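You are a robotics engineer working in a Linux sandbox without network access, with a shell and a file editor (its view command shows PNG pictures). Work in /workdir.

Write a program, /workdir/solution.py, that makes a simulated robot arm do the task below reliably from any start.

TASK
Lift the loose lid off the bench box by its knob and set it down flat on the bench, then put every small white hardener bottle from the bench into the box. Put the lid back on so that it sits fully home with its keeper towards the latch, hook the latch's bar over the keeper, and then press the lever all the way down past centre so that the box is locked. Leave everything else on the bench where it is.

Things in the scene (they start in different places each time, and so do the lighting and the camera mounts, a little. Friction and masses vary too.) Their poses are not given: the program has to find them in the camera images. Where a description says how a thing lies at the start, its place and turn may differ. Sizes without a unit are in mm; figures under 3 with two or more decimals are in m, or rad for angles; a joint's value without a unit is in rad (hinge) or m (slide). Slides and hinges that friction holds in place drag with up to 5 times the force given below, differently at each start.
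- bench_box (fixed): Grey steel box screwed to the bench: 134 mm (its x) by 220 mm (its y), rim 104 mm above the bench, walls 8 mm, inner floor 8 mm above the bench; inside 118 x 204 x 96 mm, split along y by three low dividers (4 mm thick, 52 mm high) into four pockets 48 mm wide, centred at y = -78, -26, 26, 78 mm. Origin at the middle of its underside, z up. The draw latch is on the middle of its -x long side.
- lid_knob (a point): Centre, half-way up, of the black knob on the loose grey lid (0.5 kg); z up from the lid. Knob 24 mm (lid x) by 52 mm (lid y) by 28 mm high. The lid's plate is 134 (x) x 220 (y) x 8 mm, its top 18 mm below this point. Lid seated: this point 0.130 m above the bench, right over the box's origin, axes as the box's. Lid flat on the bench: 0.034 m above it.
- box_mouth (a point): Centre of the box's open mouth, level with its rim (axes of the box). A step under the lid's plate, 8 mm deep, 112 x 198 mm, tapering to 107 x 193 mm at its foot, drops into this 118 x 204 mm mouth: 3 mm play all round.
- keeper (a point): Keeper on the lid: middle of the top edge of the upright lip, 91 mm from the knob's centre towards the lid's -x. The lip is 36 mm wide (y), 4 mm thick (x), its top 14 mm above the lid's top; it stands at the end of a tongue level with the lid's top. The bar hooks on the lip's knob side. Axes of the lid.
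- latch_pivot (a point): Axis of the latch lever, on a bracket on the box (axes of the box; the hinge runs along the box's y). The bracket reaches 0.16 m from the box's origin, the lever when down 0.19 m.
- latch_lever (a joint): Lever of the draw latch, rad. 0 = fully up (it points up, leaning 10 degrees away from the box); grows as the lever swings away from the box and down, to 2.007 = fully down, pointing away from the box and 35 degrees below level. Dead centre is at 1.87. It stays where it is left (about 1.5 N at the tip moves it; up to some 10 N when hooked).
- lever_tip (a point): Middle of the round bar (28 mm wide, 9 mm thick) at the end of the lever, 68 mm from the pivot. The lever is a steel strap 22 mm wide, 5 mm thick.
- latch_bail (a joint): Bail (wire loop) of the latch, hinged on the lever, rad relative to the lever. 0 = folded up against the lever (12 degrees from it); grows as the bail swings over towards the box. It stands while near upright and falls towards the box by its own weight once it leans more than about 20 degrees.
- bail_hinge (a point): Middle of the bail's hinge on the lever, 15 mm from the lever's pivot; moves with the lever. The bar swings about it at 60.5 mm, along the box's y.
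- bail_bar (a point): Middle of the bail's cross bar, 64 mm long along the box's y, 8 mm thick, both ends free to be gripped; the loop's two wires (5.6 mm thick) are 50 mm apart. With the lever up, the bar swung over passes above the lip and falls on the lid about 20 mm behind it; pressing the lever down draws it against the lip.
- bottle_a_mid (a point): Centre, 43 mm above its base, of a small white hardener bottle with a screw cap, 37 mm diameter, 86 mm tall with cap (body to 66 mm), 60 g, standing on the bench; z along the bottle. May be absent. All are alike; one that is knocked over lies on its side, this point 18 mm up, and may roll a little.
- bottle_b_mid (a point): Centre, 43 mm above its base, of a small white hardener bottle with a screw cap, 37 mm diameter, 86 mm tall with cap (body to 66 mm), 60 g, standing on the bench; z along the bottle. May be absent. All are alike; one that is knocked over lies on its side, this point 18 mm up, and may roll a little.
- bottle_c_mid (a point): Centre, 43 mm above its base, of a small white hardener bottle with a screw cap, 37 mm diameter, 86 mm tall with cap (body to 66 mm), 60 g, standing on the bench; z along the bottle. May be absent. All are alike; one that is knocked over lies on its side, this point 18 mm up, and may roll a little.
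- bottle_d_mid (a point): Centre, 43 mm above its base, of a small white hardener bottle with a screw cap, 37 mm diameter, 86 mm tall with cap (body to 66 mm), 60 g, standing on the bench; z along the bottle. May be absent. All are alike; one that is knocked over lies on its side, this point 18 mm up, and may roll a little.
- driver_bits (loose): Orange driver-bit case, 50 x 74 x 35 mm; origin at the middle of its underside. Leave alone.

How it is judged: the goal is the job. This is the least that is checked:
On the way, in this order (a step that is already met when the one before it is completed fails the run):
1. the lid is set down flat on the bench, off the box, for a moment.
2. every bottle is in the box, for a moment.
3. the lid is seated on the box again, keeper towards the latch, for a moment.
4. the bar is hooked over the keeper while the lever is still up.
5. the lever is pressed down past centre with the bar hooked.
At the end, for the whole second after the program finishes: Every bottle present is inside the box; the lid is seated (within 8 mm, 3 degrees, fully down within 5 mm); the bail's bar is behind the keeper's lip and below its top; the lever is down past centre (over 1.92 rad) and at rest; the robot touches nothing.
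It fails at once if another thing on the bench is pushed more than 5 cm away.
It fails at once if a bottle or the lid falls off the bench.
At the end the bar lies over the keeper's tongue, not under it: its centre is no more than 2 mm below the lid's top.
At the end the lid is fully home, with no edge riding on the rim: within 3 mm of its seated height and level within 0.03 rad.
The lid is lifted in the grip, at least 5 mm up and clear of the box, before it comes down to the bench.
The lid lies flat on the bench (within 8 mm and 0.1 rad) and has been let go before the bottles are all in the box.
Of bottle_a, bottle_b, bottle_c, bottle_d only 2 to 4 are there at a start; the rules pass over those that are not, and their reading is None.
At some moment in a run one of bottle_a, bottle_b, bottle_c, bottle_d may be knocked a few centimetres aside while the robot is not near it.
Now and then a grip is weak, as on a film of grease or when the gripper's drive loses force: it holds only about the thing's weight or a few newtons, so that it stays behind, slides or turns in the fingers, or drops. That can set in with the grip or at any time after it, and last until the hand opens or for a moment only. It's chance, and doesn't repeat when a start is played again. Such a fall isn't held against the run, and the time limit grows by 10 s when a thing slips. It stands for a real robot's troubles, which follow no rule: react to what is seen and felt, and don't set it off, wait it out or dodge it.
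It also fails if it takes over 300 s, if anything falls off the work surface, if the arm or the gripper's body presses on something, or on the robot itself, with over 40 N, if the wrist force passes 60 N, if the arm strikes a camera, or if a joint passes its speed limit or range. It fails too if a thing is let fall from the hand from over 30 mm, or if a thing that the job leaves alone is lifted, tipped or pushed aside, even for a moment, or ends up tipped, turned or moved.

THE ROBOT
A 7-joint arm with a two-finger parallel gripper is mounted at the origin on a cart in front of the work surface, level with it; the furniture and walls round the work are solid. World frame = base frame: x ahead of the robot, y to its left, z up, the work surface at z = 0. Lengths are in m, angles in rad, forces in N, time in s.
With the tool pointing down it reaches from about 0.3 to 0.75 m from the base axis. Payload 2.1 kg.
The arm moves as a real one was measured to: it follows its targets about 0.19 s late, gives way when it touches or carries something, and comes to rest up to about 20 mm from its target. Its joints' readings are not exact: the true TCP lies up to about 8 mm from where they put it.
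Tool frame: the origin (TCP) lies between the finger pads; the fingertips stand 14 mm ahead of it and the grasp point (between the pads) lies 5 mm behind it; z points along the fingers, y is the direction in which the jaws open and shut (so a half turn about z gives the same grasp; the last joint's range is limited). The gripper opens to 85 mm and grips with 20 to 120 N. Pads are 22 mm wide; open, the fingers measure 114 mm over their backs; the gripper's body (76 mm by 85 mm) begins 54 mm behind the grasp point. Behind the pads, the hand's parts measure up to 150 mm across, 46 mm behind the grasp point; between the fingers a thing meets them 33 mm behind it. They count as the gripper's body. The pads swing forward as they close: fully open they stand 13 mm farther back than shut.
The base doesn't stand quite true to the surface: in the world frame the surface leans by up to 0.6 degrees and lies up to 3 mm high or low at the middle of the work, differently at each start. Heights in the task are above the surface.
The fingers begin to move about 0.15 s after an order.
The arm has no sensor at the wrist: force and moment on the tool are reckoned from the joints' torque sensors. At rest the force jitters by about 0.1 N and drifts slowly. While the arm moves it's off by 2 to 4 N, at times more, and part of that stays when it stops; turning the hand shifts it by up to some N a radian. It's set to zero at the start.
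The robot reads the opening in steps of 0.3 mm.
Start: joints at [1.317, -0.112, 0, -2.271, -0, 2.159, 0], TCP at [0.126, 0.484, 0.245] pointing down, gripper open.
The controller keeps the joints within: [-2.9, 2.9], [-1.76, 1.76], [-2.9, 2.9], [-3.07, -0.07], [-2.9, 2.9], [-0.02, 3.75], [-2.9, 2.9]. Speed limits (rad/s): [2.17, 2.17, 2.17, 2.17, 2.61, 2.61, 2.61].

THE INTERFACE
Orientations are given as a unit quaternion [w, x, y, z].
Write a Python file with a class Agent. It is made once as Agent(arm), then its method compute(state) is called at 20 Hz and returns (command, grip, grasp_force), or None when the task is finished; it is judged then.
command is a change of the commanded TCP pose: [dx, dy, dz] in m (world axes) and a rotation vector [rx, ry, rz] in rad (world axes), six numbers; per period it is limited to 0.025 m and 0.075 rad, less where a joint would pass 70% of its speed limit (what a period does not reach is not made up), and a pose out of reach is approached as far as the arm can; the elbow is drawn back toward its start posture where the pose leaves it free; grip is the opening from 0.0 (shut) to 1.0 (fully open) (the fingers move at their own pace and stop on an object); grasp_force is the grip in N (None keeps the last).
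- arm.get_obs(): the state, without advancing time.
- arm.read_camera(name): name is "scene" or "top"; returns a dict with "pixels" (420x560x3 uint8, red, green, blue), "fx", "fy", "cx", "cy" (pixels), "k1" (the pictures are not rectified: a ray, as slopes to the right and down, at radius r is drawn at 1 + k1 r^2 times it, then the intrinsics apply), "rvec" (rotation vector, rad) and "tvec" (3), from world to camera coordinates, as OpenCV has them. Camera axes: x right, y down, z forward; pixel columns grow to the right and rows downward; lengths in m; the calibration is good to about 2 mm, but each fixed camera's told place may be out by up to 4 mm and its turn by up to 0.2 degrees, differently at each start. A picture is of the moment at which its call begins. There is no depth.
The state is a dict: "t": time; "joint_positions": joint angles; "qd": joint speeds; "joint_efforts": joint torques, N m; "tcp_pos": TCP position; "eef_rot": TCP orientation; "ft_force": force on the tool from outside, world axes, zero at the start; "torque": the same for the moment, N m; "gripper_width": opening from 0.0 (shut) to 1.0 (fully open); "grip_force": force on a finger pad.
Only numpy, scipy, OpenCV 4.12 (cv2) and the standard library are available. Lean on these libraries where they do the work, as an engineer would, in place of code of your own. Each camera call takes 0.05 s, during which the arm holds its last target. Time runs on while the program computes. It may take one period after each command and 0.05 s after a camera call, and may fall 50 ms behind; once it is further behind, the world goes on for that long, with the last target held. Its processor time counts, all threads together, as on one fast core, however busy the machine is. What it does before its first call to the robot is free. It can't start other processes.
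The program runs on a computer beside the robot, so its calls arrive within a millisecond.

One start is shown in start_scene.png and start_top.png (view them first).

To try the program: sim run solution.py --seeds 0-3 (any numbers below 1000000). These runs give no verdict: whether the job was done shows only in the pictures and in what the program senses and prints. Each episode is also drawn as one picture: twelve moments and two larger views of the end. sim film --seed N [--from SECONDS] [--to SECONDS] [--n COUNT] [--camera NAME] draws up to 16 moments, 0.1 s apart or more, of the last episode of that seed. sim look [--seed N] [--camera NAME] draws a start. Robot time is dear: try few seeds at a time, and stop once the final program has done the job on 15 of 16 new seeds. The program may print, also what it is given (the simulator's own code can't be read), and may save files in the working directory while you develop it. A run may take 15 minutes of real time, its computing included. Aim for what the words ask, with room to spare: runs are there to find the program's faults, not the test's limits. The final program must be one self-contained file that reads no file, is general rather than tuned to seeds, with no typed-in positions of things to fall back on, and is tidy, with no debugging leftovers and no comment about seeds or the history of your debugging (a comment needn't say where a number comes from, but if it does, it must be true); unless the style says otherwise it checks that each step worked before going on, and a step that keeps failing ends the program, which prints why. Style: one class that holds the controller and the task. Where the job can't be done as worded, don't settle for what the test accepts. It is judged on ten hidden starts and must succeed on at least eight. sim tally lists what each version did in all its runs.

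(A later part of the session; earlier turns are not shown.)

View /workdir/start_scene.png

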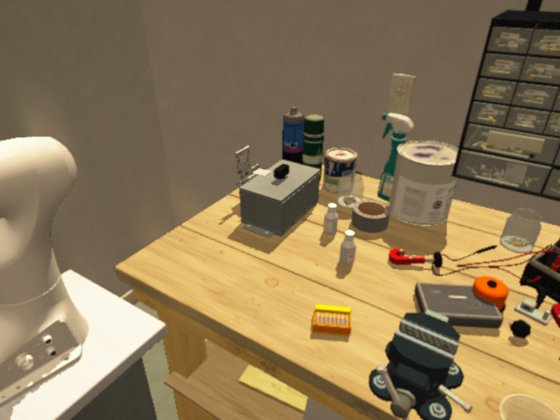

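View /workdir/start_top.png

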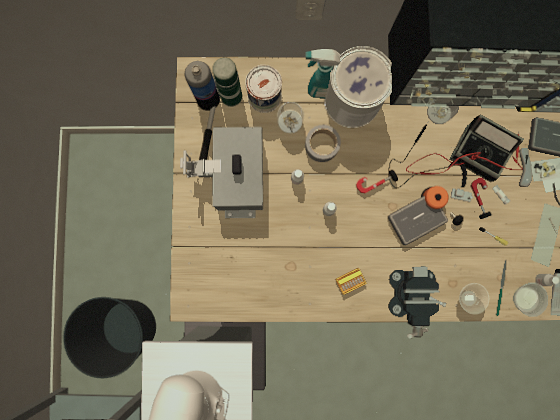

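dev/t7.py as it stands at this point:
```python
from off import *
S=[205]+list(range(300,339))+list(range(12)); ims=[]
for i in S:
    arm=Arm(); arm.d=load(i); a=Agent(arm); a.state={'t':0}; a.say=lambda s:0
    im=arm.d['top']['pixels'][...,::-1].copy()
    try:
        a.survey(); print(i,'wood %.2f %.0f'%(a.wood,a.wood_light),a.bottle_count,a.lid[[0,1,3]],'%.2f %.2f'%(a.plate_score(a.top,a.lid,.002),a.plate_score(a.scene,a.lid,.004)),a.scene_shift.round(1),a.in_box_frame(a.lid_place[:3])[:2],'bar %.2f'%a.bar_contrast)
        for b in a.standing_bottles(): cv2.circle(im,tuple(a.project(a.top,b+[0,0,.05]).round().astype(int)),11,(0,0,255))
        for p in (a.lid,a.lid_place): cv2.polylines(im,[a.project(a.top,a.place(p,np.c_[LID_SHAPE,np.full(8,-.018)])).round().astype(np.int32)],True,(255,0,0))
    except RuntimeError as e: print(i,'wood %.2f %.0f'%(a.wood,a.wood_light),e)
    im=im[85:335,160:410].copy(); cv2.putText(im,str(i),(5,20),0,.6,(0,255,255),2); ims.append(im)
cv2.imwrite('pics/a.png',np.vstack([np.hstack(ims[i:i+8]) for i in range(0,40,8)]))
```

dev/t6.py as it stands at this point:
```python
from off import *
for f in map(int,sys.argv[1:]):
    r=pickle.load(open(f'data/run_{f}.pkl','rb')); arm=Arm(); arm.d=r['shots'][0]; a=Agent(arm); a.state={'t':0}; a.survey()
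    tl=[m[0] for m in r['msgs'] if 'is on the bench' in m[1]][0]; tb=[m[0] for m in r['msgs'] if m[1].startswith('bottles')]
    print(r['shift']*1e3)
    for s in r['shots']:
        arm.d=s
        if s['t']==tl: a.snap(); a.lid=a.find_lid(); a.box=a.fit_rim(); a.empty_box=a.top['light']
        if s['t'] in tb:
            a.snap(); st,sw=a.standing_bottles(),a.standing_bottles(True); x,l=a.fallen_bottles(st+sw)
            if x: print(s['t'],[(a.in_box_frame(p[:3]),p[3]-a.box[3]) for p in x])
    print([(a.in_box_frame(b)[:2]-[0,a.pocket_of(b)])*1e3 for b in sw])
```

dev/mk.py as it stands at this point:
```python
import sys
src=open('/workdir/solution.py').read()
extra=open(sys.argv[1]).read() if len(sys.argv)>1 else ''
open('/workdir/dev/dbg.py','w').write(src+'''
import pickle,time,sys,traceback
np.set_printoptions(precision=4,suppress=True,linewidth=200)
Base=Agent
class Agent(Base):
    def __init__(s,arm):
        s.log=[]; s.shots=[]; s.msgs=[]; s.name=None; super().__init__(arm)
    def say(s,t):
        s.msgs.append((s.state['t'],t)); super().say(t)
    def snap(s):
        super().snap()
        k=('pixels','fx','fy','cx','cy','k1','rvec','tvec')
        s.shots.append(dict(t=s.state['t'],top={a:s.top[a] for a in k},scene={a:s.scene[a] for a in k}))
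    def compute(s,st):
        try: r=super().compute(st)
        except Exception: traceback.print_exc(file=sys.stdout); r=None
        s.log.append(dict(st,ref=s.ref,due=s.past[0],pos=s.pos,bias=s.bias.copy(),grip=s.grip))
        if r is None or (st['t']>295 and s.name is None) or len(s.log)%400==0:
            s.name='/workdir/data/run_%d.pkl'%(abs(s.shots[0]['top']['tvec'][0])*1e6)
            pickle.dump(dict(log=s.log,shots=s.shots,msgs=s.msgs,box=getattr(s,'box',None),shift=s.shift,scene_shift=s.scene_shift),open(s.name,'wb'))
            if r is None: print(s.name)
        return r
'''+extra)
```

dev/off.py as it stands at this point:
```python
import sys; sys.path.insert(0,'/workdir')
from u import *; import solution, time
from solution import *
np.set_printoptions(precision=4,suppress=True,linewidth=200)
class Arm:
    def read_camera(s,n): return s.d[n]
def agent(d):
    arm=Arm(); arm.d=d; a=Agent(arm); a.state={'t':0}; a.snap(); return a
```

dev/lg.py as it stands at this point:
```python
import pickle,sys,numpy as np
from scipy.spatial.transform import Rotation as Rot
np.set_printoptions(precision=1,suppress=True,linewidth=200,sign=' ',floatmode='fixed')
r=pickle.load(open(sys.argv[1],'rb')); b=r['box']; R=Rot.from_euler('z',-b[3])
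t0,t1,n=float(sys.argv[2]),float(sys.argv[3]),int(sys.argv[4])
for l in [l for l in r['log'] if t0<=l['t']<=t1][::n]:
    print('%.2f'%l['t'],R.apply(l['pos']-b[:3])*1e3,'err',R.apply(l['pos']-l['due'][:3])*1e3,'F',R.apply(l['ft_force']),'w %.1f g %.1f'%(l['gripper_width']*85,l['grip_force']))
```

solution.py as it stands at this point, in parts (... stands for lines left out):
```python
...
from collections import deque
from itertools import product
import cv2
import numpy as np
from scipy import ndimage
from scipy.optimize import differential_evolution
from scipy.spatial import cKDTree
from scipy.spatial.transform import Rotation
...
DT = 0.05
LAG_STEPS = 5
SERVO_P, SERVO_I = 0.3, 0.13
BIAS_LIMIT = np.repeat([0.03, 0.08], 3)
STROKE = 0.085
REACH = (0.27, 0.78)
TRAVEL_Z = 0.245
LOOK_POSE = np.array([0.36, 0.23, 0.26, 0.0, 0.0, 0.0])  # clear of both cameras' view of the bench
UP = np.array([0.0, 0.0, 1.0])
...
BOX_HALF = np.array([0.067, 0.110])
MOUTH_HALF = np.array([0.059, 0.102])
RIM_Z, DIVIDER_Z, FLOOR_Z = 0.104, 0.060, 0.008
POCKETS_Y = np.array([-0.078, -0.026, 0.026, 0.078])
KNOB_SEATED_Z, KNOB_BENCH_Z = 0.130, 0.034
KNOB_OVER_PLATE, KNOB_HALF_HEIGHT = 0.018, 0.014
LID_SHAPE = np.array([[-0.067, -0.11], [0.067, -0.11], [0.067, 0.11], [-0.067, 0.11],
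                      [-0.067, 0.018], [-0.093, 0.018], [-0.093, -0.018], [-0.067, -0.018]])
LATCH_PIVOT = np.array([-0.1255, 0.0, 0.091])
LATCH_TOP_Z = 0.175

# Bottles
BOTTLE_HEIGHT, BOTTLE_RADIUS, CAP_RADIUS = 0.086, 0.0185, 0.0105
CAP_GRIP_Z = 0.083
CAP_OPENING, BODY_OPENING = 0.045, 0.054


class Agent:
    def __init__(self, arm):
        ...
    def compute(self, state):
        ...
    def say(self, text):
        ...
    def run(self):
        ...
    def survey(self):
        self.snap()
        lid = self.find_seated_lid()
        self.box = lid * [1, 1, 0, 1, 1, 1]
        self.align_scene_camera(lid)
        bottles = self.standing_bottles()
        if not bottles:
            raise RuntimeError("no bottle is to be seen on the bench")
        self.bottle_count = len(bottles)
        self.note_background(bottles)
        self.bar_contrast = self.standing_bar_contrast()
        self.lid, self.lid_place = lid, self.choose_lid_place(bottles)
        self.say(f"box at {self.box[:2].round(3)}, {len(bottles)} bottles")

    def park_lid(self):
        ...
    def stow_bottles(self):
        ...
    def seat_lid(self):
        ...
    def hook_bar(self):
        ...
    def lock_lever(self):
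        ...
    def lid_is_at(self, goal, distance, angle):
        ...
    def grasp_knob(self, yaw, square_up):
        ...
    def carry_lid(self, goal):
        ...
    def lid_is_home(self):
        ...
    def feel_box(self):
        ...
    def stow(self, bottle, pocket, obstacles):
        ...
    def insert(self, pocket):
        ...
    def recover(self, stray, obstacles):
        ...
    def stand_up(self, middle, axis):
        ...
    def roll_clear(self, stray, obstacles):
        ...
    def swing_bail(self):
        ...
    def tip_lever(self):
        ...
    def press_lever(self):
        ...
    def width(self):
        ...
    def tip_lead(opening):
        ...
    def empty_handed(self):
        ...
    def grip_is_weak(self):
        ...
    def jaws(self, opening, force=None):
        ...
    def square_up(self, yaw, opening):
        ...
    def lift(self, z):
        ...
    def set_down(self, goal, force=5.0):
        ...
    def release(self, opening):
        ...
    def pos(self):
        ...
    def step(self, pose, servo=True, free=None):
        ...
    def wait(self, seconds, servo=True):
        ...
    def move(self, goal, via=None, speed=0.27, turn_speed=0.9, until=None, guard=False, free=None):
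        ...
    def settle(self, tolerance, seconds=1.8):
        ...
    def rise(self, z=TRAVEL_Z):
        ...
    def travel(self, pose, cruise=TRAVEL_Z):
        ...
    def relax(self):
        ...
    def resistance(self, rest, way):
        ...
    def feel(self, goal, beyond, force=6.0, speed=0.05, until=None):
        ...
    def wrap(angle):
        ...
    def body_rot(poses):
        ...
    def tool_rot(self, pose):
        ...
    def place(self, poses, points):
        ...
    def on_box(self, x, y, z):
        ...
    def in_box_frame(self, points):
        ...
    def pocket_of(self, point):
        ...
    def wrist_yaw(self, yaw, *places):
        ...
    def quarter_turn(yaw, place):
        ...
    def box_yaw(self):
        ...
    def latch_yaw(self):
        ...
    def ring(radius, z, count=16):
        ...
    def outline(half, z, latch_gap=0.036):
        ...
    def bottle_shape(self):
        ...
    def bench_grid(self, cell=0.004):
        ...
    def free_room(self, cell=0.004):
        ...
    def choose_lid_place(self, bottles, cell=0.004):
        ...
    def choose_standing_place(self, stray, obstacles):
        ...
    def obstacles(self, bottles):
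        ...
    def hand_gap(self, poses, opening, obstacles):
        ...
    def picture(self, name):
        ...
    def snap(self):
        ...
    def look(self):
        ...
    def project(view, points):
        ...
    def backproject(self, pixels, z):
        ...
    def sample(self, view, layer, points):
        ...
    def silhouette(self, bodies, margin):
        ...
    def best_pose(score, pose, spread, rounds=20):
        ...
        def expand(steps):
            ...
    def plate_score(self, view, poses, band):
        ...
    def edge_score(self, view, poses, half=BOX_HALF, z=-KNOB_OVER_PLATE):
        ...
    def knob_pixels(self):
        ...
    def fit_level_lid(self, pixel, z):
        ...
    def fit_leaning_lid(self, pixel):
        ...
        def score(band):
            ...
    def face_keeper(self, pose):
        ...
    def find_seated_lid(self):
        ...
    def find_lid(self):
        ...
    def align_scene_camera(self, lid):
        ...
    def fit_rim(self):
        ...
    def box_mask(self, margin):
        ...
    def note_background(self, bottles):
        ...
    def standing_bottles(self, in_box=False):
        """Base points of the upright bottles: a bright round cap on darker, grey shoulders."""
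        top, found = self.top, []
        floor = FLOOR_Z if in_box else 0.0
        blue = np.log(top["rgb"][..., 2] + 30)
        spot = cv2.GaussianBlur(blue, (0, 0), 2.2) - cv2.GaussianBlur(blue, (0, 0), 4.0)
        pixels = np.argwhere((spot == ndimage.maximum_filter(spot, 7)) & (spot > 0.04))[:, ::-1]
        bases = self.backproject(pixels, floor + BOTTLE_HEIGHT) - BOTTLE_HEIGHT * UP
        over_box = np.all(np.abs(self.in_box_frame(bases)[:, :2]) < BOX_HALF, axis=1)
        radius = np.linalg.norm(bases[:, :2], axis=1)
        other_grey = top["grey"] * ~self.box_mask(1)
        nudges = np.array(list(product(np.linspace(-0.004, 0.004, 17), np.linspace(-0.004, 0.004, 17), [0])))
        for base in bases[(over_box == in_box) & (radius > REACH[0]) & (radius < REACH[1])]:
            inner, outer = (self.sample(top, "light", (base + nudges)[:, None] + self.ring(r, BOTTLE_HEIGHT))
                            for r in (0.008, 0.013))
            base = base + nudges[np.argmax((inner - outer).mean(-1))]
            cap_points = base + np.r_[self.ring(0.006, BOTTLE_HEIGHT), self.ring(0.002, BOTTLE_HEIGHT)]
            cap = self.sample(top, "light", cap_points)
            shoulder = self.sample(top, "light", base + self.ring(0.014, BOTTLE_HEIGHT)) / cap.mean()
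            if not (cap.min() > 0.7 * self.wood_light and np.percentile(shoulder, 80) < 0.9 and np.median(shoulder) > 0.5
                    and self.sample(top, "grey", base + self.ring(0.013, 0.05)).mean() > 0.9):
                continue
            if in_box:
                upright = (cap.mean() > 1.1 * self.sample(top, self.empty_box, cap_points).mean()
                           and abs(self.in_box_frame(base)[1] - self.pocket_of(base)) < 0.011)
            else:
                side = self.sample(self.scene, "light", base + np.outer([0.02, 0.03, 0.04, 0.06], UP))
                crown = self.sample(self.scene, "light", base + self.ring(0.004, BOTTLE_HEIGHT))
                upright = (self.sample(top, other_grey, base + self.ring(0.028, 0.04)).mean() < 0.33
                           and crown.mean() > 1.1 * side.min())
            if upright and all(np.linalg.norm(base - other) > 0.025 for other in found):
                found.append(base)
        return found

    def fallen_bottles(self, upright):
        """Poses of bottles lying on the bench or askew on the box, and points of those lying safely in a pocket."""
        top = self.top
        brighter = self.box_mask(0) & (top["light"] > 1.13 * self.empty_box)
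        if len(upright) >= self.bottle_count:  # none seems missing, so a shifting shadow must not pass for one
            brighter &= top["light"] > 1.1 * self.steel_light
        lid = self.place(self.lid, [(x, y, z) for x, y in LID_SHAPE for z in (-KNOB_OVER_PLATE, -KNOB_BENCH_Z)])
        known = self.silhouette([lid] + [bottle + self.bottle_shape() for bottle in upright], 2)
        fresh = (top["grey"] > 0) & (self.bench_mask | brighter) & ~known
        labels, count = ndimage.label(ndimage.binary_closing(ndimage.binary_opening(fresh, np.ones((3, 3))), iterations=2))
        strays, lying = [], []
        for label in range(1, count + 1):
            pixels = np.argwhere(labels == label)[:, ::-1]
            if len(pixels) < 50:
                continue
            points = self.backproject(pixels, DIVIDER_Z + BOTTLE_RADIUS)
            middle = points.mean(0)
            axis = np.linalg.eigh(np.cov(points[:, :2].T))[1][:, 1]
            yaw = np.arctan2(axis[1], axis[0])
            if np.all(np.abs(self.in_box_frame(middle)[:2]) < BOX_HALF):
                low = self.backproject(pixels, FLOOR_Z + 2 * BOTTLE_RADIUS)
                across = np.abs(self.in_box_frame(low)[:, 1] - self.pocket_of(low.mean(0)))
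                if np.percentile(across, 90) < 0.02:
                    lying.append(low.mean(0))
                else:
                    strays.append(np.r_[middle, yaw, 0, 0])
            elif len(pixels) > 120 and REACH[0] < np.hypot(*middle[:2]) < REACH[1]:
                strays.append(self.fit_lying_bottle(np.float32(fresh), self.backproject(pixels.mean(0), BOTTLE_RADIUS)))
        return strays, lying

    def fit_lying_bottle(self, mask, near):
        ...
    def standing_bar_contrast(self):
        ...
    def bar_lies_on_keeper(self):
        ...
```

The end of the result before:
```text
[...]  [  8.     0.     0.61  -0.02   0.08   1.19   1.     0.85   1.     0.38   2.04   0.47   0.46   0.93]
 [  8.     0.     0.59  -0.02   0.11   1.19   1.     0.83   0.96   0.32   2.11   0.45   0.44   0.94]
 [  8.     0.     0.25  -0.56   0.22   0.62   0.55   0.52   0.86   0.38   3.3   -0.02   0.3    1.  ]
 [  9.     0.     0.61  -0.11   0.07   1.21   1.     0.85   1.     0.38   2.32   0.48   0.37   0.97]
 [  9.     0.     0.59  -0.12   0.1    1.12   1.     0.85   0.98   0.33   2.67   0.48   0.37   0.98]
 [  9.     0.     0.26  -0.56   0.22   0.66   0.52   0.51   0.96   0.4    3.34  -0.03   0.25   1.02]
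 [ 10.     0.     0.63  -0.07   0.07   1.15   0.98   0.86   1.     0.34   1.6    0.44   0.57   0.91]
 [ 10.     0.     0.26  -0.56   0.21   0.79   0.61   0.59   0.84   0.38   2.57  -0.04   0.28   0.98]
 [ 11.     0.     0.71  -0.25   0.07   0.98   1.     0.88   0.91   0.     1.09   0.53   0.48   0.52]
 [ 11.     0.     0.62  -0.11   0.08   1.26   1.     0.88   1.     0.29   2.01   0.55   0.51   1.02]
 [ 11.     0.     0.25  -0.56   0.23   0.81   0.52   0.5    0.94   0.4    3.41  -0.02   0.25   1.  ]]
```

```bash
cd /workdir && cp solution.py dev/v_prev.py && python3 - <<'E'
s=open('solution.py').read()
s=s.replace('''                side = self.sample(self.scene, "light", base + np.outer([0.02, 0.03, 0.04, 0.06], UP))
                crown = self.sample(self.scene, "light", base + self.ring(0.004, BOTTLE_HEIGHT))
                upright = (self.sample(top, other_grey, base + self.ring(0.028, 0.04)).mean() < 0.33
                           and crown.mean() > 1.1 * side.min())
''','''                upright = (self.sample(top, other_grey, base + self.ring(0.028, 0.04)).mean() < 0.33
                           and self.cap_is_aloft(base))
''')
s=s.replace('''    def fallen_bottles(self, upright):''','''    def cap_is_aloft(self, base):
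        """The scene camera sees white, not wood or steel, where an upright bottle's neck and cap would be."""
        warmth, light = self.scene_wood
        neck = base + np.outer([0.06, 0.07, 0.08], UP)
        crown = base + self.ring(0.004, BOTTLE_HEIGHT)
        return (self.sample(self.scene, "warmth", neck).max() < warmth - 0.15
                and self.sample(self.scene, "light", crown).mean() > 0.75 * light)

    def fallen_bottles(self, upright):''')
s=s.replace('''        self.align_scene_camera(lid)
        bottles =''','''        self.align_scene_camera(lid)
        bench = self.bench_grid(0.01)
        bare = self.sample(self.top, "bare", bench) > 0.5
        self.scene_wood = [np.median(self.sample(self.scene, layer, bench)[bare]) for layer in ("warmth", "light")]
        bottles =''')
s=s.replace("np.percentile(shoulder, 80) < 0.9 and","np.percentile(shoulder, 80) < 0.93 and").replace("(spot > 0.04))","(spot > 0.05))")
open('solution.py','w').write(s)
E
python3 dev/t7.py | awk '{print $1,$5}' | tr '\n' ';'; echo; python3 - <<'E'
import numpy as np
R=np.load('/workdir/data/R.npy'); print([(i,int(R[R[:,0]==i,1].sum())) for i in [205]+list(range(300,339))+list(range(12))])
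E
python3 dev/t6.py 231893 235408 225499 264726 254845 198860 > /tmp/new.txt; cp solution.py /tmp/s.py; cp dev/v_prev.py solution.py; python3 dev/t6.py 231893 235408 225499 264726 254845 198860 > /tmp/old.txt; cp /tmp/s.py solution.py; diff /tmp/old.txt /tmp/new.txt && echo same; cat /tmp/new.txt
```

```text
205 2;300 4;301 4;302 4;303 3;304 4;305 4;306 3;307 2;308 3;309 4;310 3;311 2;312 2;313 2;314 3;315 4;316 4;317 3;318 4;319 2;320 3;321 2;322 3;323 3;324 4;325 4;326 3;327 3;328 3;329 4;330 2;331 4;332 3;333 2;334 3;335 2;336 2;337 2;338 2;0 4;1 2;2 4;3 2;4 3;5 2;6 4;7 3;8 3;9 4;10 4;11 4;
[(205, 0), (300, 4), (301, 4), (302, 4), (303, 3), (304, 4), (305, 4), (306, 3), (307, 1), (308, 3), (309, 4), (310, 3), (311, 2), (312, 2), (313, 2), (314, 3), (315, 4), (316, 4), (317, 3), (318, 4), (319, 2), (320, 3), (321, 2), (322, 3), (323, 3), (324, 4), (325, 4), (326, 3), (327, 3), (328, 3), (329, 4), (330, 2), (331, 4), (332, 3), (333, 2), (334, 3), (335, 2), (336, 2), (337, 2), (338, 2), (0, 4), (1, 2), (2, 4), (3, 2), (4, 3), (5, 2), (6, 4), (7, 3), (8, 3), (9, 4), (10, 4), (11, 4)]
same
  0.0 s  box at [ 0.604 -0.1  ], 2 bottles
[ 6.4505 -9.3324  0.1331]
46.8 [(array([ 0.139 , -0.0842,  0.0185]), np.float64(4.382850860300438))]
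60.4 [(array([ 0.1369, -0.0837,  0.0185]), np.float64(4.382924532928483))]
79.7417 [(array([ 0.1369, -0.0837,  0.0185]), np.float64(4.381139369511077))]
91.6083 [(array([ 0.1346, -0.0806,  0.0185]), np.float64(4.3748080078823675))]
110.5 [(array([-0.0012,  0.0267,  0.0785]), np.float64(-1.5833788933426216))]
127.2583 [(array([ 0.2052, -0.1307,  0.0185]), np.float64(4.976822977066975))]
[array([-20.2083,  -8.8405]), array([1.5968, 1.4253])]
  0.0 s  box at [ 0.611 -0.183], 4 bottles
[ 8.577  -5.3243 -0.8118]
70.075 [(array([-0.0256, -0.0194,  0.0785]), np.float64(2.7730902338512102))]
86.9583 [(array([ 0.1942, -0.2557,  0.0185]), np.float64(6.3216729285049675))]
106.5083 [(array([ 0.1941, -0.2558,  0.0185]), np.float64(6.320770040318844))]
123.5917 [(array([ 0.1948, -0.2576,  0.0185]), np.float64(6.372569001395724))]
142.9333 [(array([ 0.1954, -0.2566,  0.0185]), np.float64(6.41107309659073))]
[array([ 0.3804, -0.102 ]), array([ 0.2544, -0.0939]), array([ 0.3934, -1.5582]), array([-0.3493,  2.0319])]
  0.0 s  box at [ 0.589 -0.19 ], 2 bottles
[ 1.6634 -3.8622  0.2485]
62.1667 [(array([ 0.1507, -0.1306,  0.0185]), np.float64(5.452367967194377))]
82.125 [(array([ 0.1509, -0.1307,  0.0185]), np.float64(5.458311107038927))]
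114.55 [(array([ 0.0907, -0.0377,  0.0185]), np.float64(4.750259538509917))]
125.7833 [(array([ 0.101 , -0.0351,  0.0185]), np.float64(4.671946573481341))]
137.175 [(array([ 0.1125, -0.0328,  0.0185]), np.float64(4.660198583229831))]
151.625 [(array([ 0.1154, -0.0328,  0.0185]), np.float64(4.67206243795175))]
[array([0.322 , 2.1801])]
  0.0 s  box at [ 0.621 -0.123], 3 bottles
[ 5.5389  0.2686 -0.1108]
[array([0.0572, 0.0875]), array([ 1.5071, -1.3281]), array([1.6288, 1.2483])]
  0.0 s  box at [ 0.562 -0.121], 3 bottles
[ 1.9269 -5.0881 -0.1639]
[array([ 1.8544, -0.5448]), array([-0.2432,  1.5646]), array([ 1.5776, -0.3103])]
  0.0 s  box at [ 0.574 -0.116], 3 bottles
[-2.1257 -8.2426  0.0016]
[array([ 0.7727, -0.6157]), array([-0.3745,  0.5992]), array([ 3.0541, -0.3218])]
```

```bash
cd /workdir && python3 dev/mk.py && sim run dev/dbg.py --seeds 205,307,309 2>&1 | tail -70
```

```text
seed 205: ran (132.32 s, 1.93 s of it while the program computed)
  peaks (forces smoothed over 0.04 s; joint_speed as a share of its limit): {'wrist_N': 14.12, 'joint_speed': 0.63}
  printed:
      0.0 s  box at [ 0.598 -0.164], 2 bottles
     20.7 s  the lid is on the bench
     38.5 s  bottles: 0 in the box, 3 standing, 0 fallen
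     45.6 s  bottles: 0 in the box, 4 standing, 0 fallen
     53.0 s  bottles: 0 in the box, 4 standing, 0 fallen
     60.4 s  bottles: 0 in the box, 4 standing, 0 fallen
     67.9 s  bottles: 0 in the box, 4 standing, 0 fallen
     75.3 s  bottles: 0 in the box, 4 standing, 0 fallen
     82.7 s  bottles: 0 in the box, 3 standing, 0 fallen
     90.0 s  bottles: 0 in the box, 4 standing, 0 fallen
     97.3 s  bottles: 0 in the box, 4 standing, 0 fallen
    104.7 s  bottles: 0 in the box, 4 standing, 0 fallen
    112.2 s  bottles: 0 in the box, 3 standing, 0 fallen
    119.5 s  bottles: 0 in the box, 4 standing, 0 fallen
    126.9 s  bottles: 0 in the box, 3 standing, 0 fallen
    131.0 s  stopping: not every bottle could be found and put in the box
    /workdir/data/run_217097.pkl
seed 307: ran (152.67 s, 1.32 s of it while the program computed)
  peaks (forces smoothed over 0.04 s; joint_speed as a share of its limit): {'wrist_N': 28.99, 'joint_speed': 0.62}
  printed:
      0.0 s  box at [ 0.558 -0.113], 2 bottles
     21.5 s  the lid is on the bench
     39.7 s  bottles: 0 in the box, 2 standing, 0 fallen
     48.7 s  the grip does not hold
     54.6 s  bottles: 0 in the box, 2 standing, 0 fallen
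     73.5 s  bottles: 1 in the box, 1 standing, 0 fallen
     92.8 s  bottles: 2 in the box, 0 standing, 0 fallen
    120.5 s  the lid's corner is 0.6 mm from its seated height
    124.7 s  the lid's corner is -0.8 mm from its seated height
    124.7 s  the lid is seated
    135.1 s  the bar is over the keeper
    148.3 s  the lever stops 0.2 mm from its lowest height
    151.2 s  done: the box is locked
    /workdir/data/run_244224.pkl
seed 309: ran (176.52 s, 1.32 s of it while the program computed)
  peaks (forces smoothed over 0.04 s; joint_speed as a share of its limit): {'wrist_N': 27.96, 'joint_speed': 0.69}
  printed:
      0.0 s  box at [ 0.578 -0.142], 4 bottles
     20.5 s  the lid is on the bench
     37.8 s  bottles: 0 in the box, 4 standing, 0 fallen
     57.0 s  bottles: 1 in the box, 3 standing, 0 fallen
     76.4 s  bottles: 2 in the box, 2 standing, 0 fallen
     97.0 s  bottles: 3 in the box, 1 standing, 0 fallen
    116.7 s  bottles: 4 in the box, 0 standing, 0 fallen
    145.2 s  the lid's corner is 0.3 mm from its seated height
    149.2 s  the lid's corner is -0.3 mm from its seated height
    149.2 s  the lid is seated
    159.7 s  the bar is over the keeper
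    172.0 s  the lever stops 2.0 mm from its lowest height
    175.0 s  done: the box is locked
    /workdir/data/run_228490.pkl
seed 205 drawn, picture: /workdir/pics/film_84_205.png
seed 307 drawn, picture: /workdir/pics/film_84_307.png
seed 309 drawn, picture: /workdir/pics/film_84_309.png
3 run
```

```bash
cd /workdir && cat > dev/t10.py <<'E'
from off import *
r=pickle.load(open(f'data/run_{sys.argv[1]}.pkl','rb')); arm=Arm(); arm.d=r['shots'][0]; a=Agent(arm); a.state={'t':0}; a.survey()
ims=[]
for k in map(int,sys.argv[2].split(',')):
    arm.d=r['shots'][k]; a.snap(); B=a.standing_bottles(); print(arm.d['t'],[a.in_box_frame(b)[:2] for b in B])
    t=cv2.resize(arm.d['top']['pixels'][100:330,170:400,::-1],(690,690),interpolation=cv2.INTER_CUBIC)
    s=cv2.resize(arm.d['scene']['pixels'][90:320,140:370,::-1],(690,690),interpolation=cv2.INTER_CUBIC)
    for b in B:
        cv2.circle(t,tuple(((a.project(a.top,b+[0,0,.086])-[170,100])*3+1).round().astype(int)),16,(0,0,255))
        cv2.circle(s,tuple(((a.project(a.scene,b+[0,0,.086])-[140,90])*3+1).round().astype(int)),12,(0,0,255))
    ims.append(np.vstack([t,s]))
cv2.imwrite('pics/a.png',np.hstack(ims))
E
python3 dev/t10.py 217097 2,3,13
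```

View /workdir/pics/a.png

```text
  0.0 s  box at [ 0.598 -0.164], 2 bottles
38.4917 [array([0.1269, 0.0587]), array([0.281 , 0.0169])]
45.575 [array([0.1269, 0.0587]), array([0.281 , 0.0164])]
119.475 [array([0.1269, 0.0587]), array([0.281 , 0.0164])]
```

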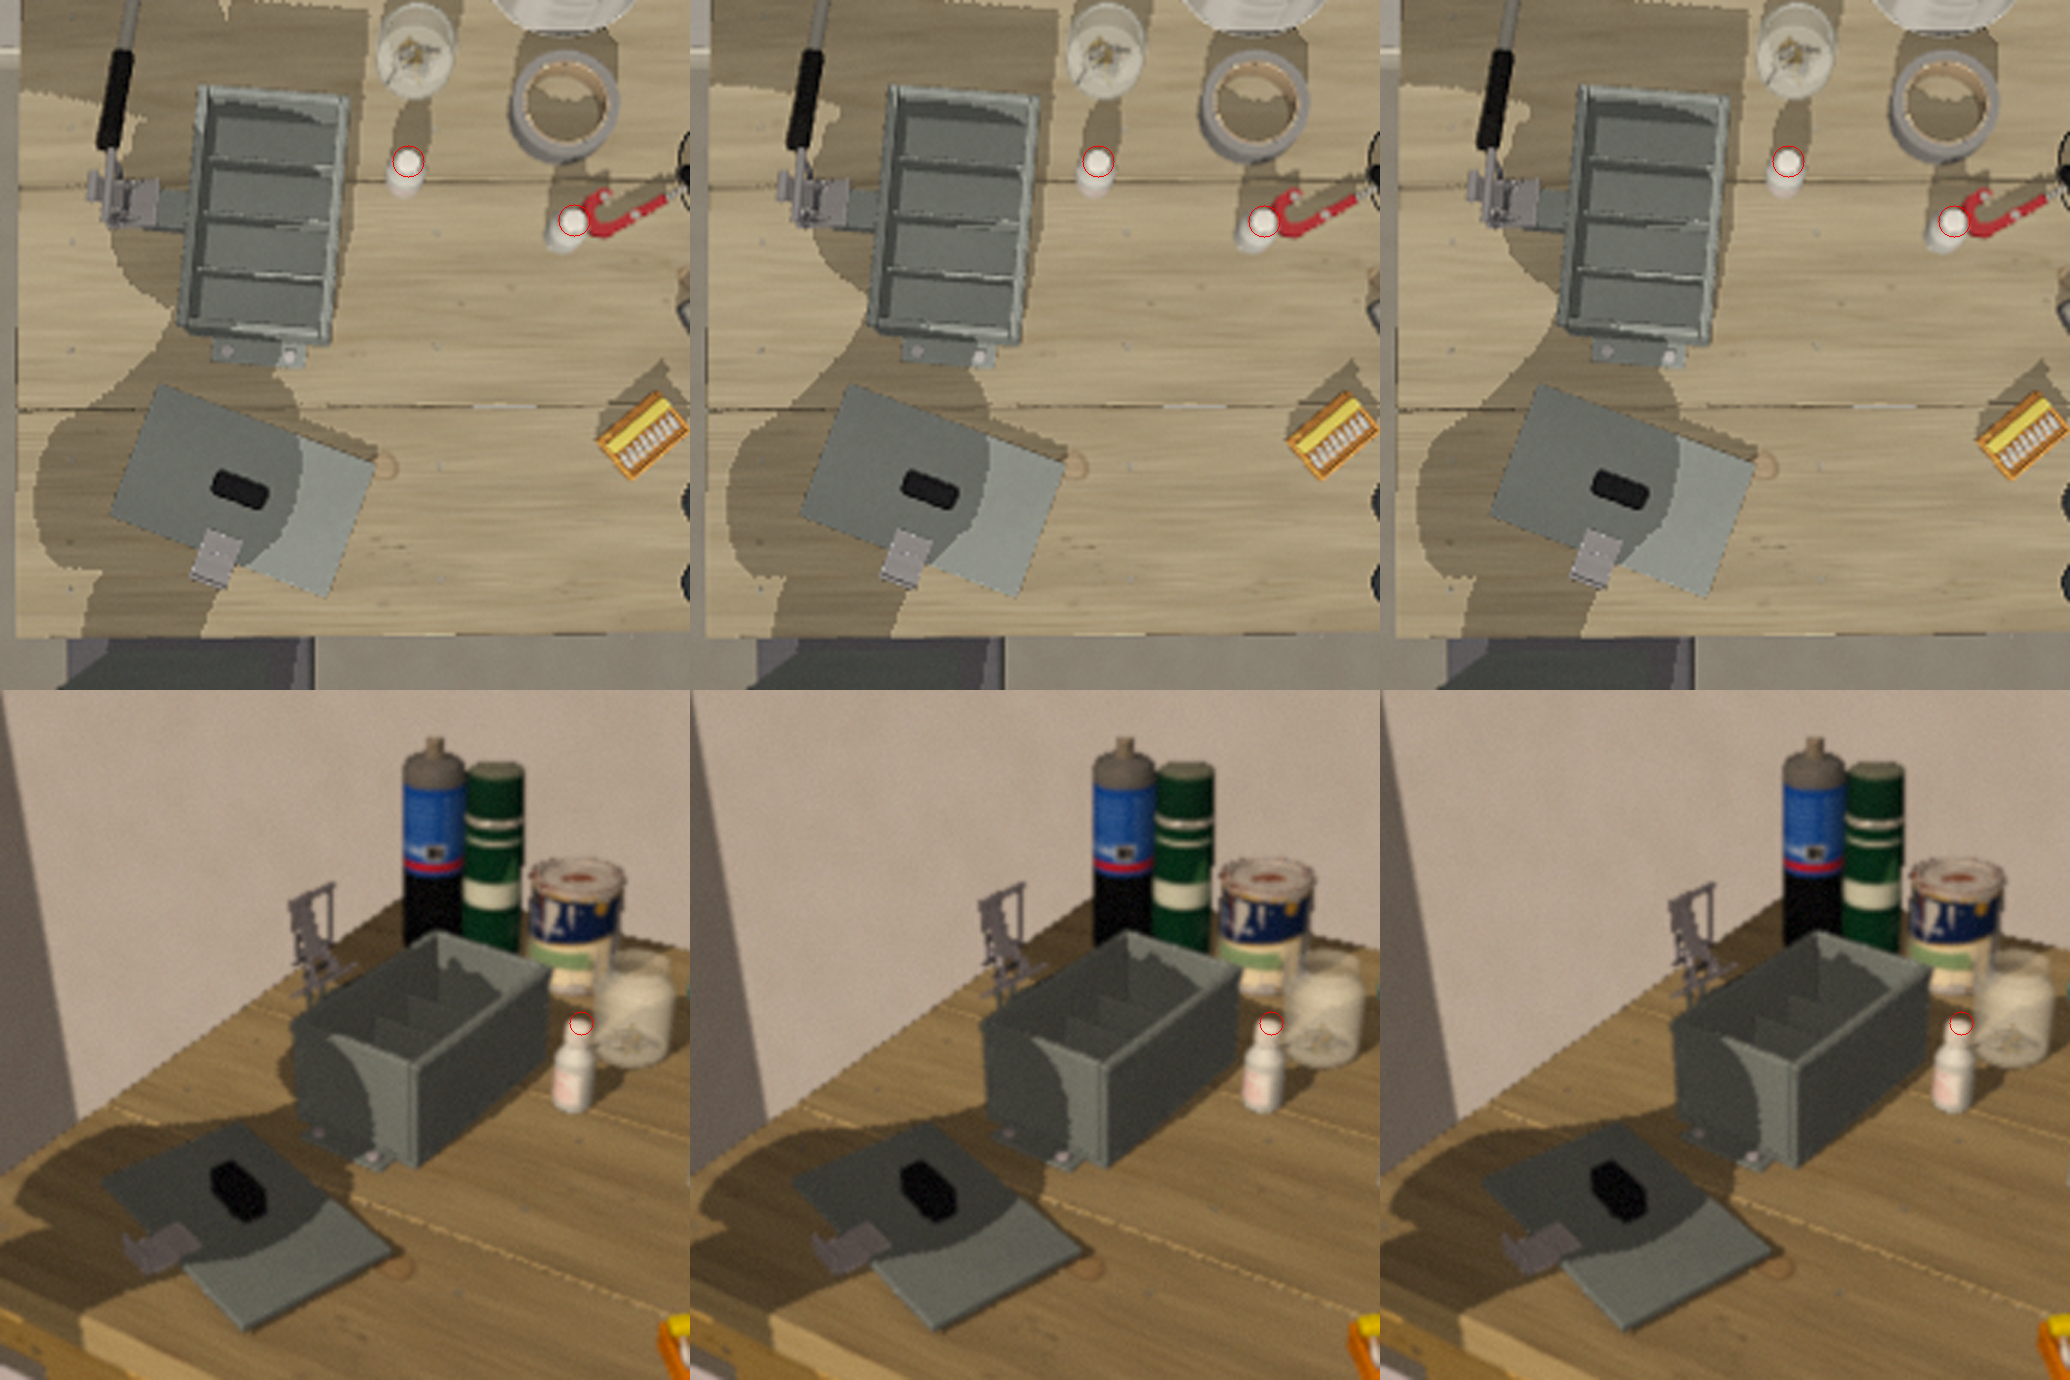

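```bash
cd /workdir && sed -i 's/^ims=\[\]/ims=[]; b0=a.box; arm.d=r["shots"][1]; a.snap(); a.box=a.fit_rim(); print(b0,a.box,r["box"])/' dev/t10.py && python3 dev/t10.py 217097 2,3,13; python3 dev/lg.py data/run_217097.pkl 38 46 10
```

View /workdir/pics/a.png

```text
  0.0 s  box at [ 0.598 -0.164], 2 bottles
[ 0.5984 -0.1645  0.     -1.6634  0.      0.    ] [ 0.5981 -0.1654  0.     -1.6616  0.      0.    ] [ 0.5981 -0.1654  0.     -1.6616  0.      0.    ]
38.4917 [array([-0.0491,  0.1092]), array([0.126 , 0.0586]), array([0.28  , 0.0165])]
45.575 [array([-0.0487,  0.1108]), array([-0.0109,  0.1108]), array([0.126 , 0.0586]), array([0.2801, 0.016 ])]
119.475 [array([-0.0487,  0.1108]), array([-0.0114,  0.1113]), array([0.126 , 0.0586]), array([0.2801, 0.016 ])]
38.04 [-312.0 -245.9  257.5] err [13.2  1.5 -0.6] F [ 1.0  0.4  1.3] w 0.0 g 0.0
38.73 [-369.3 -275.2  261.8] err [ 2.9 -2.2  1.8] F [ 1.6 -0.9  3.3] w 0.0 g 0.0
39.23 [-344.9 -245.6  260.9] err [ -6.3 -12.3   2.4] F [ 0.2 -2.6  1.7] w 45.1 g 0.0
39.73 [-245.0 -127.5  256.3] err [-10.2 -17.1   2.7] F [ 1.6  0.1  0.0] w 45.1 g 0.0
40.23 [-129.0   13.0  247.2] err [-10.1 -13.7  -1.0] F [ 0.6 -0.0  2.0] w 45.1 g 0.0
40.73 [-54.7 104.2 241.3] err [-3.3 -2.3 -3.8] F [ 1.7 -0.3  1.5] w 45.1 g 0.0
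41.23 [-51.3 113.8 216.0] err [-2.2  4.6 13.9] F [ 0.1 -1.8  2.2] w 45.1 g 0.0
41.73 [-49.0 108.3 126.7] err [ 0.1 -0.9  0.3] F [ 0.4 -0.6 -0.2] w 45.1 g 0.0
42.23 [-49.6 109.9 121.4] err [-0.5  0.7  4.6] F [ 0.3 -1.2  1.8] w 45.1 g 0.0
42.73 [-50.5 110.8 120.0] err [-1.0  1.7 -9.6] F [ 1.4 -1.8  0.8] w 45.1 g 0.0
43.23 [-51.2 109.4 214.7] err [-1.7  0.3 -2.5] F [ 1.0 -1.0  2.8] w 45.1 g 0.0
43.73 [-53.7 106.2 243.9] err [ 4.8  7.9 -1.5] F [ 2.6 -0.1  2.4] w 45.1 g 0.0
44.23 [-137.3   27.5  255.1] err [  3.1  26.0   5.9] F [ 2.0 -0.1 -0.1] w 45.1 g 0.0
44.73 [-247.4 -135.0  252.2] err [11.2  3.5 -2.5] F [ 2.0 -1.3  1.8] w 45.1 g 0.0
45.23 [-342.2 -247.0  259.8] err [ 10.4   2.8   0.7] F [ 0.6 -0.8  1.8] w 45.1 g 0.0
45.91 [-367.1 -274.6  260.2] err [ 5.1 -1.6  0.2] F [ 1.0 -1.6  1.6] w 45.1 g 0.0
```

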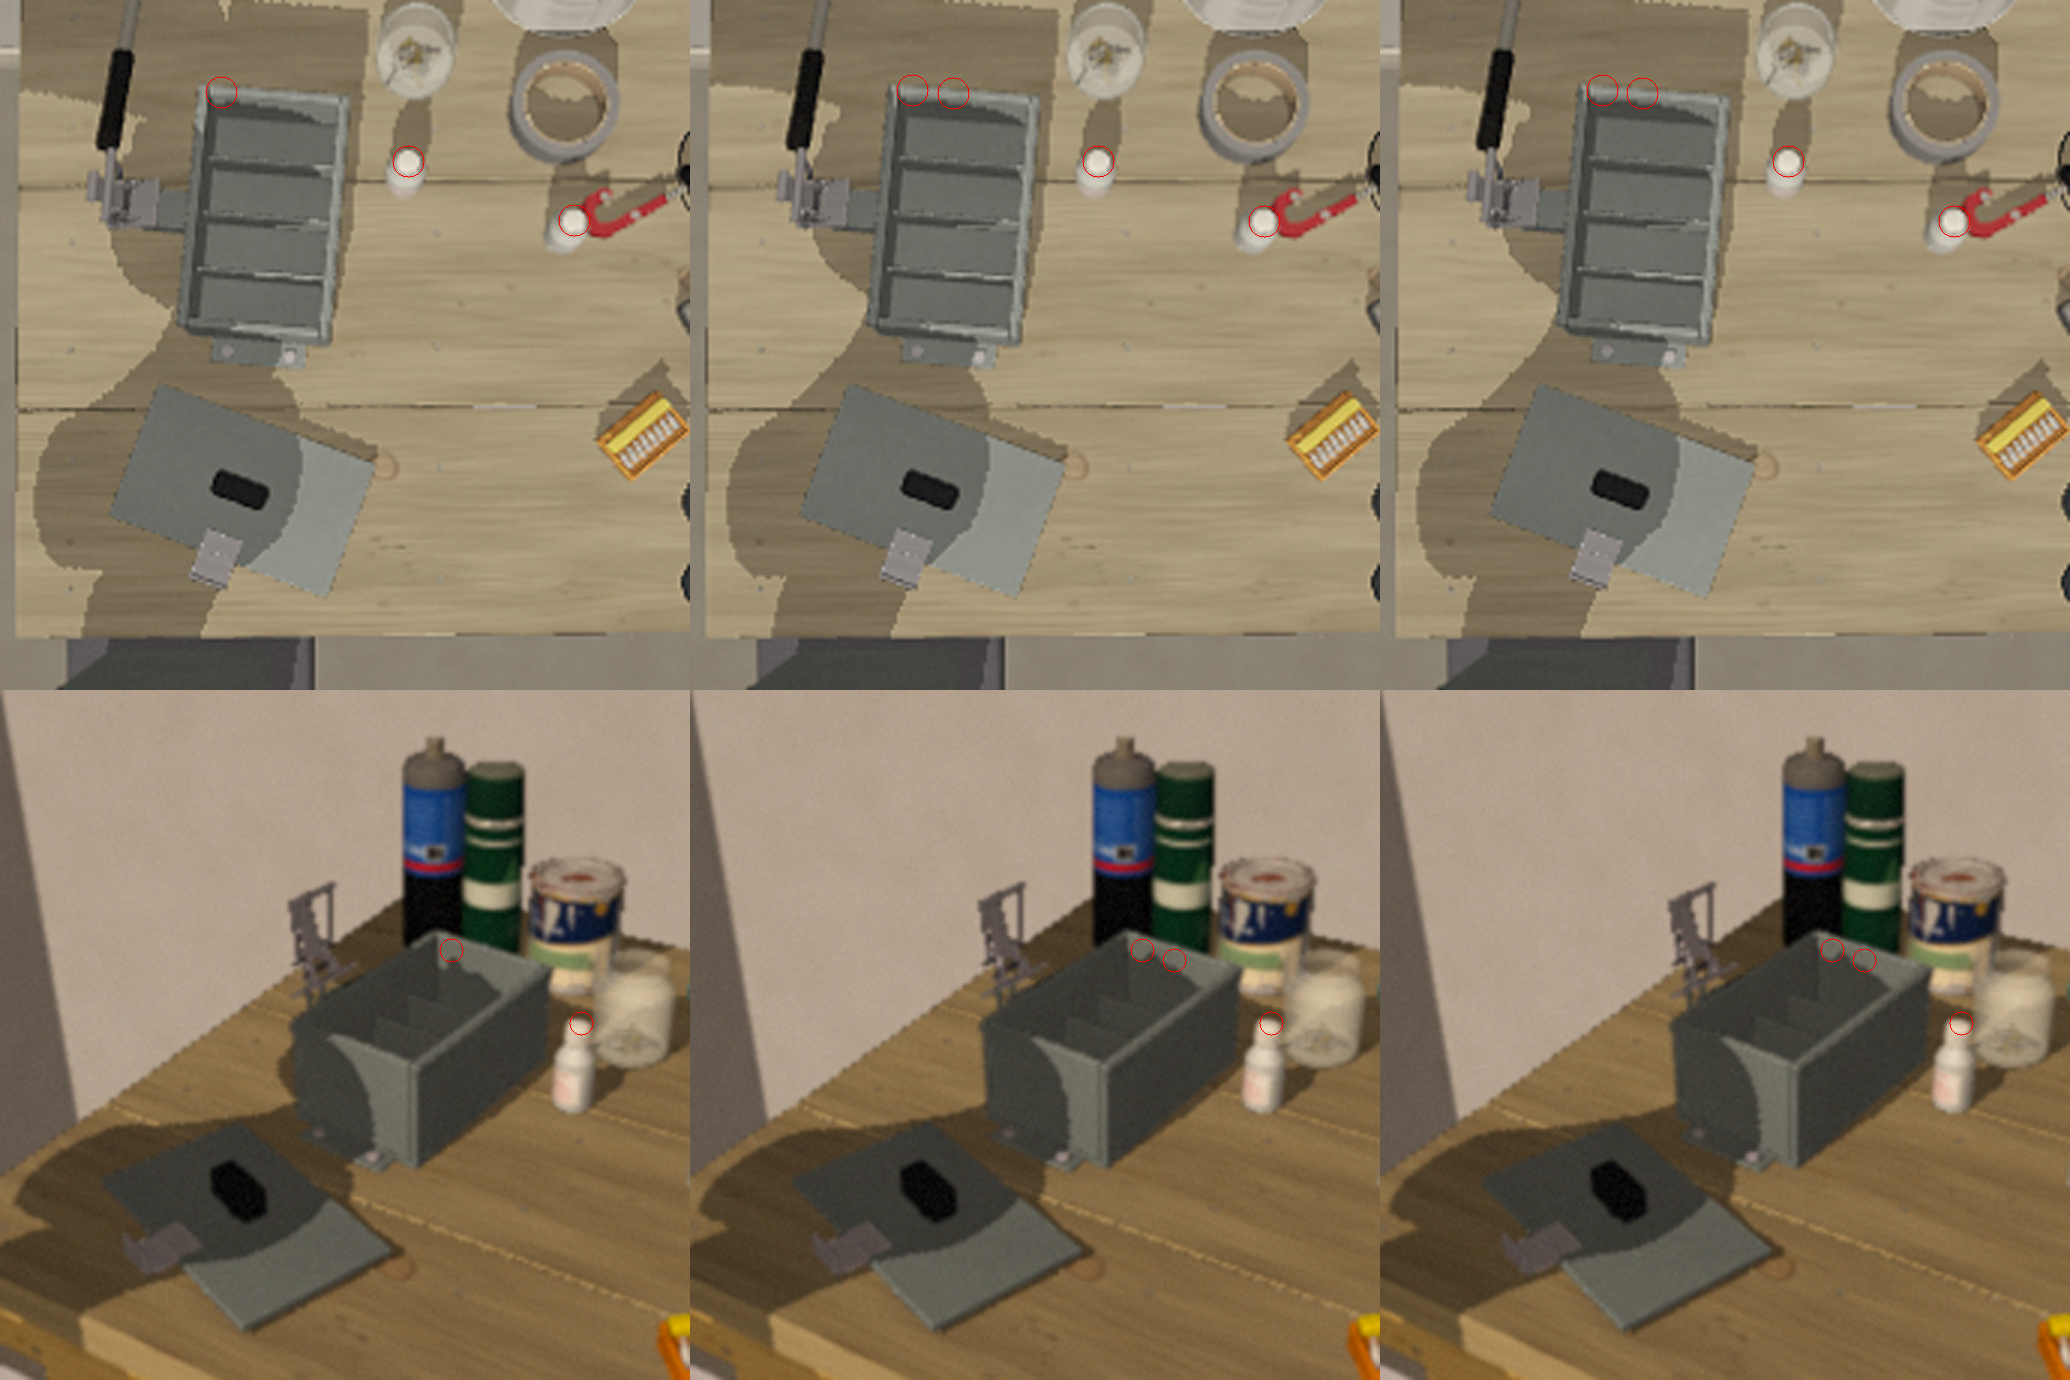

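```bash
cd /workdir && python3 - <<'E'
s=open('solution.py').read()
s=s.replace('''        over_box = np.all(np.abs(self.in_box_frame(bases)[:, :2]) < BOX_HALF, axis=1)
        radius = np.linalg.norm(bases[:, :2], axis=1)
''','''        local, radius = self.in_box_frame(bases)[:, :2], np.linalg.norm(bases[:, :2], axis=1)
        if in_box:
            possible = np.all(np.abs(local) < MOUTH_HALF - 0.01, axis=1)
        else:
            beyond = [np.maximum(0, np.abs(local - middle) - half) for middle, half in ((0, BOX_HALF), LATCH_AREA)]
            possible = (np.linalg.norm(beyond, axis=-1).min(0) > 0.011) & (radius > REACH[0]) & (radius < REACH[1])
''')
s=s.replace("bases[(over_box == in_box) & (radius > REACH[0]) & (radius < REACH[1])]","bases[possible]")
s=s.replace('''LATCH_TOP_Z = 0.175
''','''LATCH_TOP_Z = 0.175
LATCH_AREA = np.array([[-0.113, 0.0], [0.047, 0.025]])  # middle and half size
''')
open('solution.py','w').write(s)
E
python3 dev/t10.py 217097 2,3,13;python3 dev/mk.py && sim run dev/dbg.py --seeds 205,316 2>&1 | tail -70
```

```text
  0.0 s  box at [ 0.598 -0.164], 2 bottles
[ 0.5984 -0.1645  0.     -1.6634  0.      0.    ] [ 0.5981 -0.1654  0.     -1.6616  0.      0.    ] [ 0.5981 -0.1654  0.     -1.6616  0.      0.    ]
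38.4917 [array([0.126 , 0.0586]), array([0.28  , 0.0165])]
45.575 [array([0.126 , 0.0586]), array([0.2801, 0.016 ])]
119.475 [array([0.126 , 0.0586]), array([0.2801, 0.016 ])]
seed 205: ran (139.46 s, 1.21 s of it while the program computed)
  peaks (forces smoothed over 0.04 s; joint_speed as a share of its limit): {'wrist_N': 30.09, 'joint_speed': 0.63}
  printed:
      0.0 s  box at [ 0.598 -0.164], 2 bottles
     20.4 s  the lid is on the bench
     38.5 s  bottles: 0 in the box, 2 standing, 0 fallen
     58.6 s  bottles: 1 in the box, 1 standing, 0 fallen
     78.4 s  bottles: 2 in the box, 0 standing, 0 fallen
    106.1 s  the lid's corner is -0.4 mm from its seated height
    110.3 s  the lid's corner is -0.0 mm from its seated height
    110.3 s  the lid is seated
    120.9 s  the bar is over the keeper
    134.9 s  the lever stops 2.1 mm from its lowest height
    138.1 s  done: the box is locked
    /workdir/data/run_217097.pkl
seed 316: ran (176.12 s, 1.22 s of it while the program computed)
  peaks (forces smoothed over 0.04 s; joint_speed as a share of its limit): {'wrist_N': 29.28, 'joint_speed': 0.66}
  printed:
      0.0 s  box at [ 0.587 -0.166], 4 bottles
     20.0 s  the lid is on the bench
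     38.1 s  bottles: 0 in the box, 4 standing, 0 fallen
     55.6 s  bottles: 1 in the box, 3 standing, 0 fallen
     74.5 s  bottles: 2 in the box, 2 standing, 0 fallen
     94.4 s  bottles: 3 in the box, 1 standing, 0 fallen
    114.7 s  bottles: 4 in the box, 0 standing, 0 fallen
    143.0 s  the lid's corner is -1.1 mm from its seated height
    147.5 s  the lid's corner is -0.1 mm from its seated height
    147.5 s  the lid is seated
    158.0 s  the bar is over the keeper
    171.5 s  the lever stops -1.1 mm from its lowest height
    174.6 s  done: the box is locked
    /workdir/data/run_237884.pkl
seed 205 drawn, picture: /workdir/pics/film_86_205.png
seed 316 drawn, picture: /workdir/pics/film_86_316.png
2 run
```

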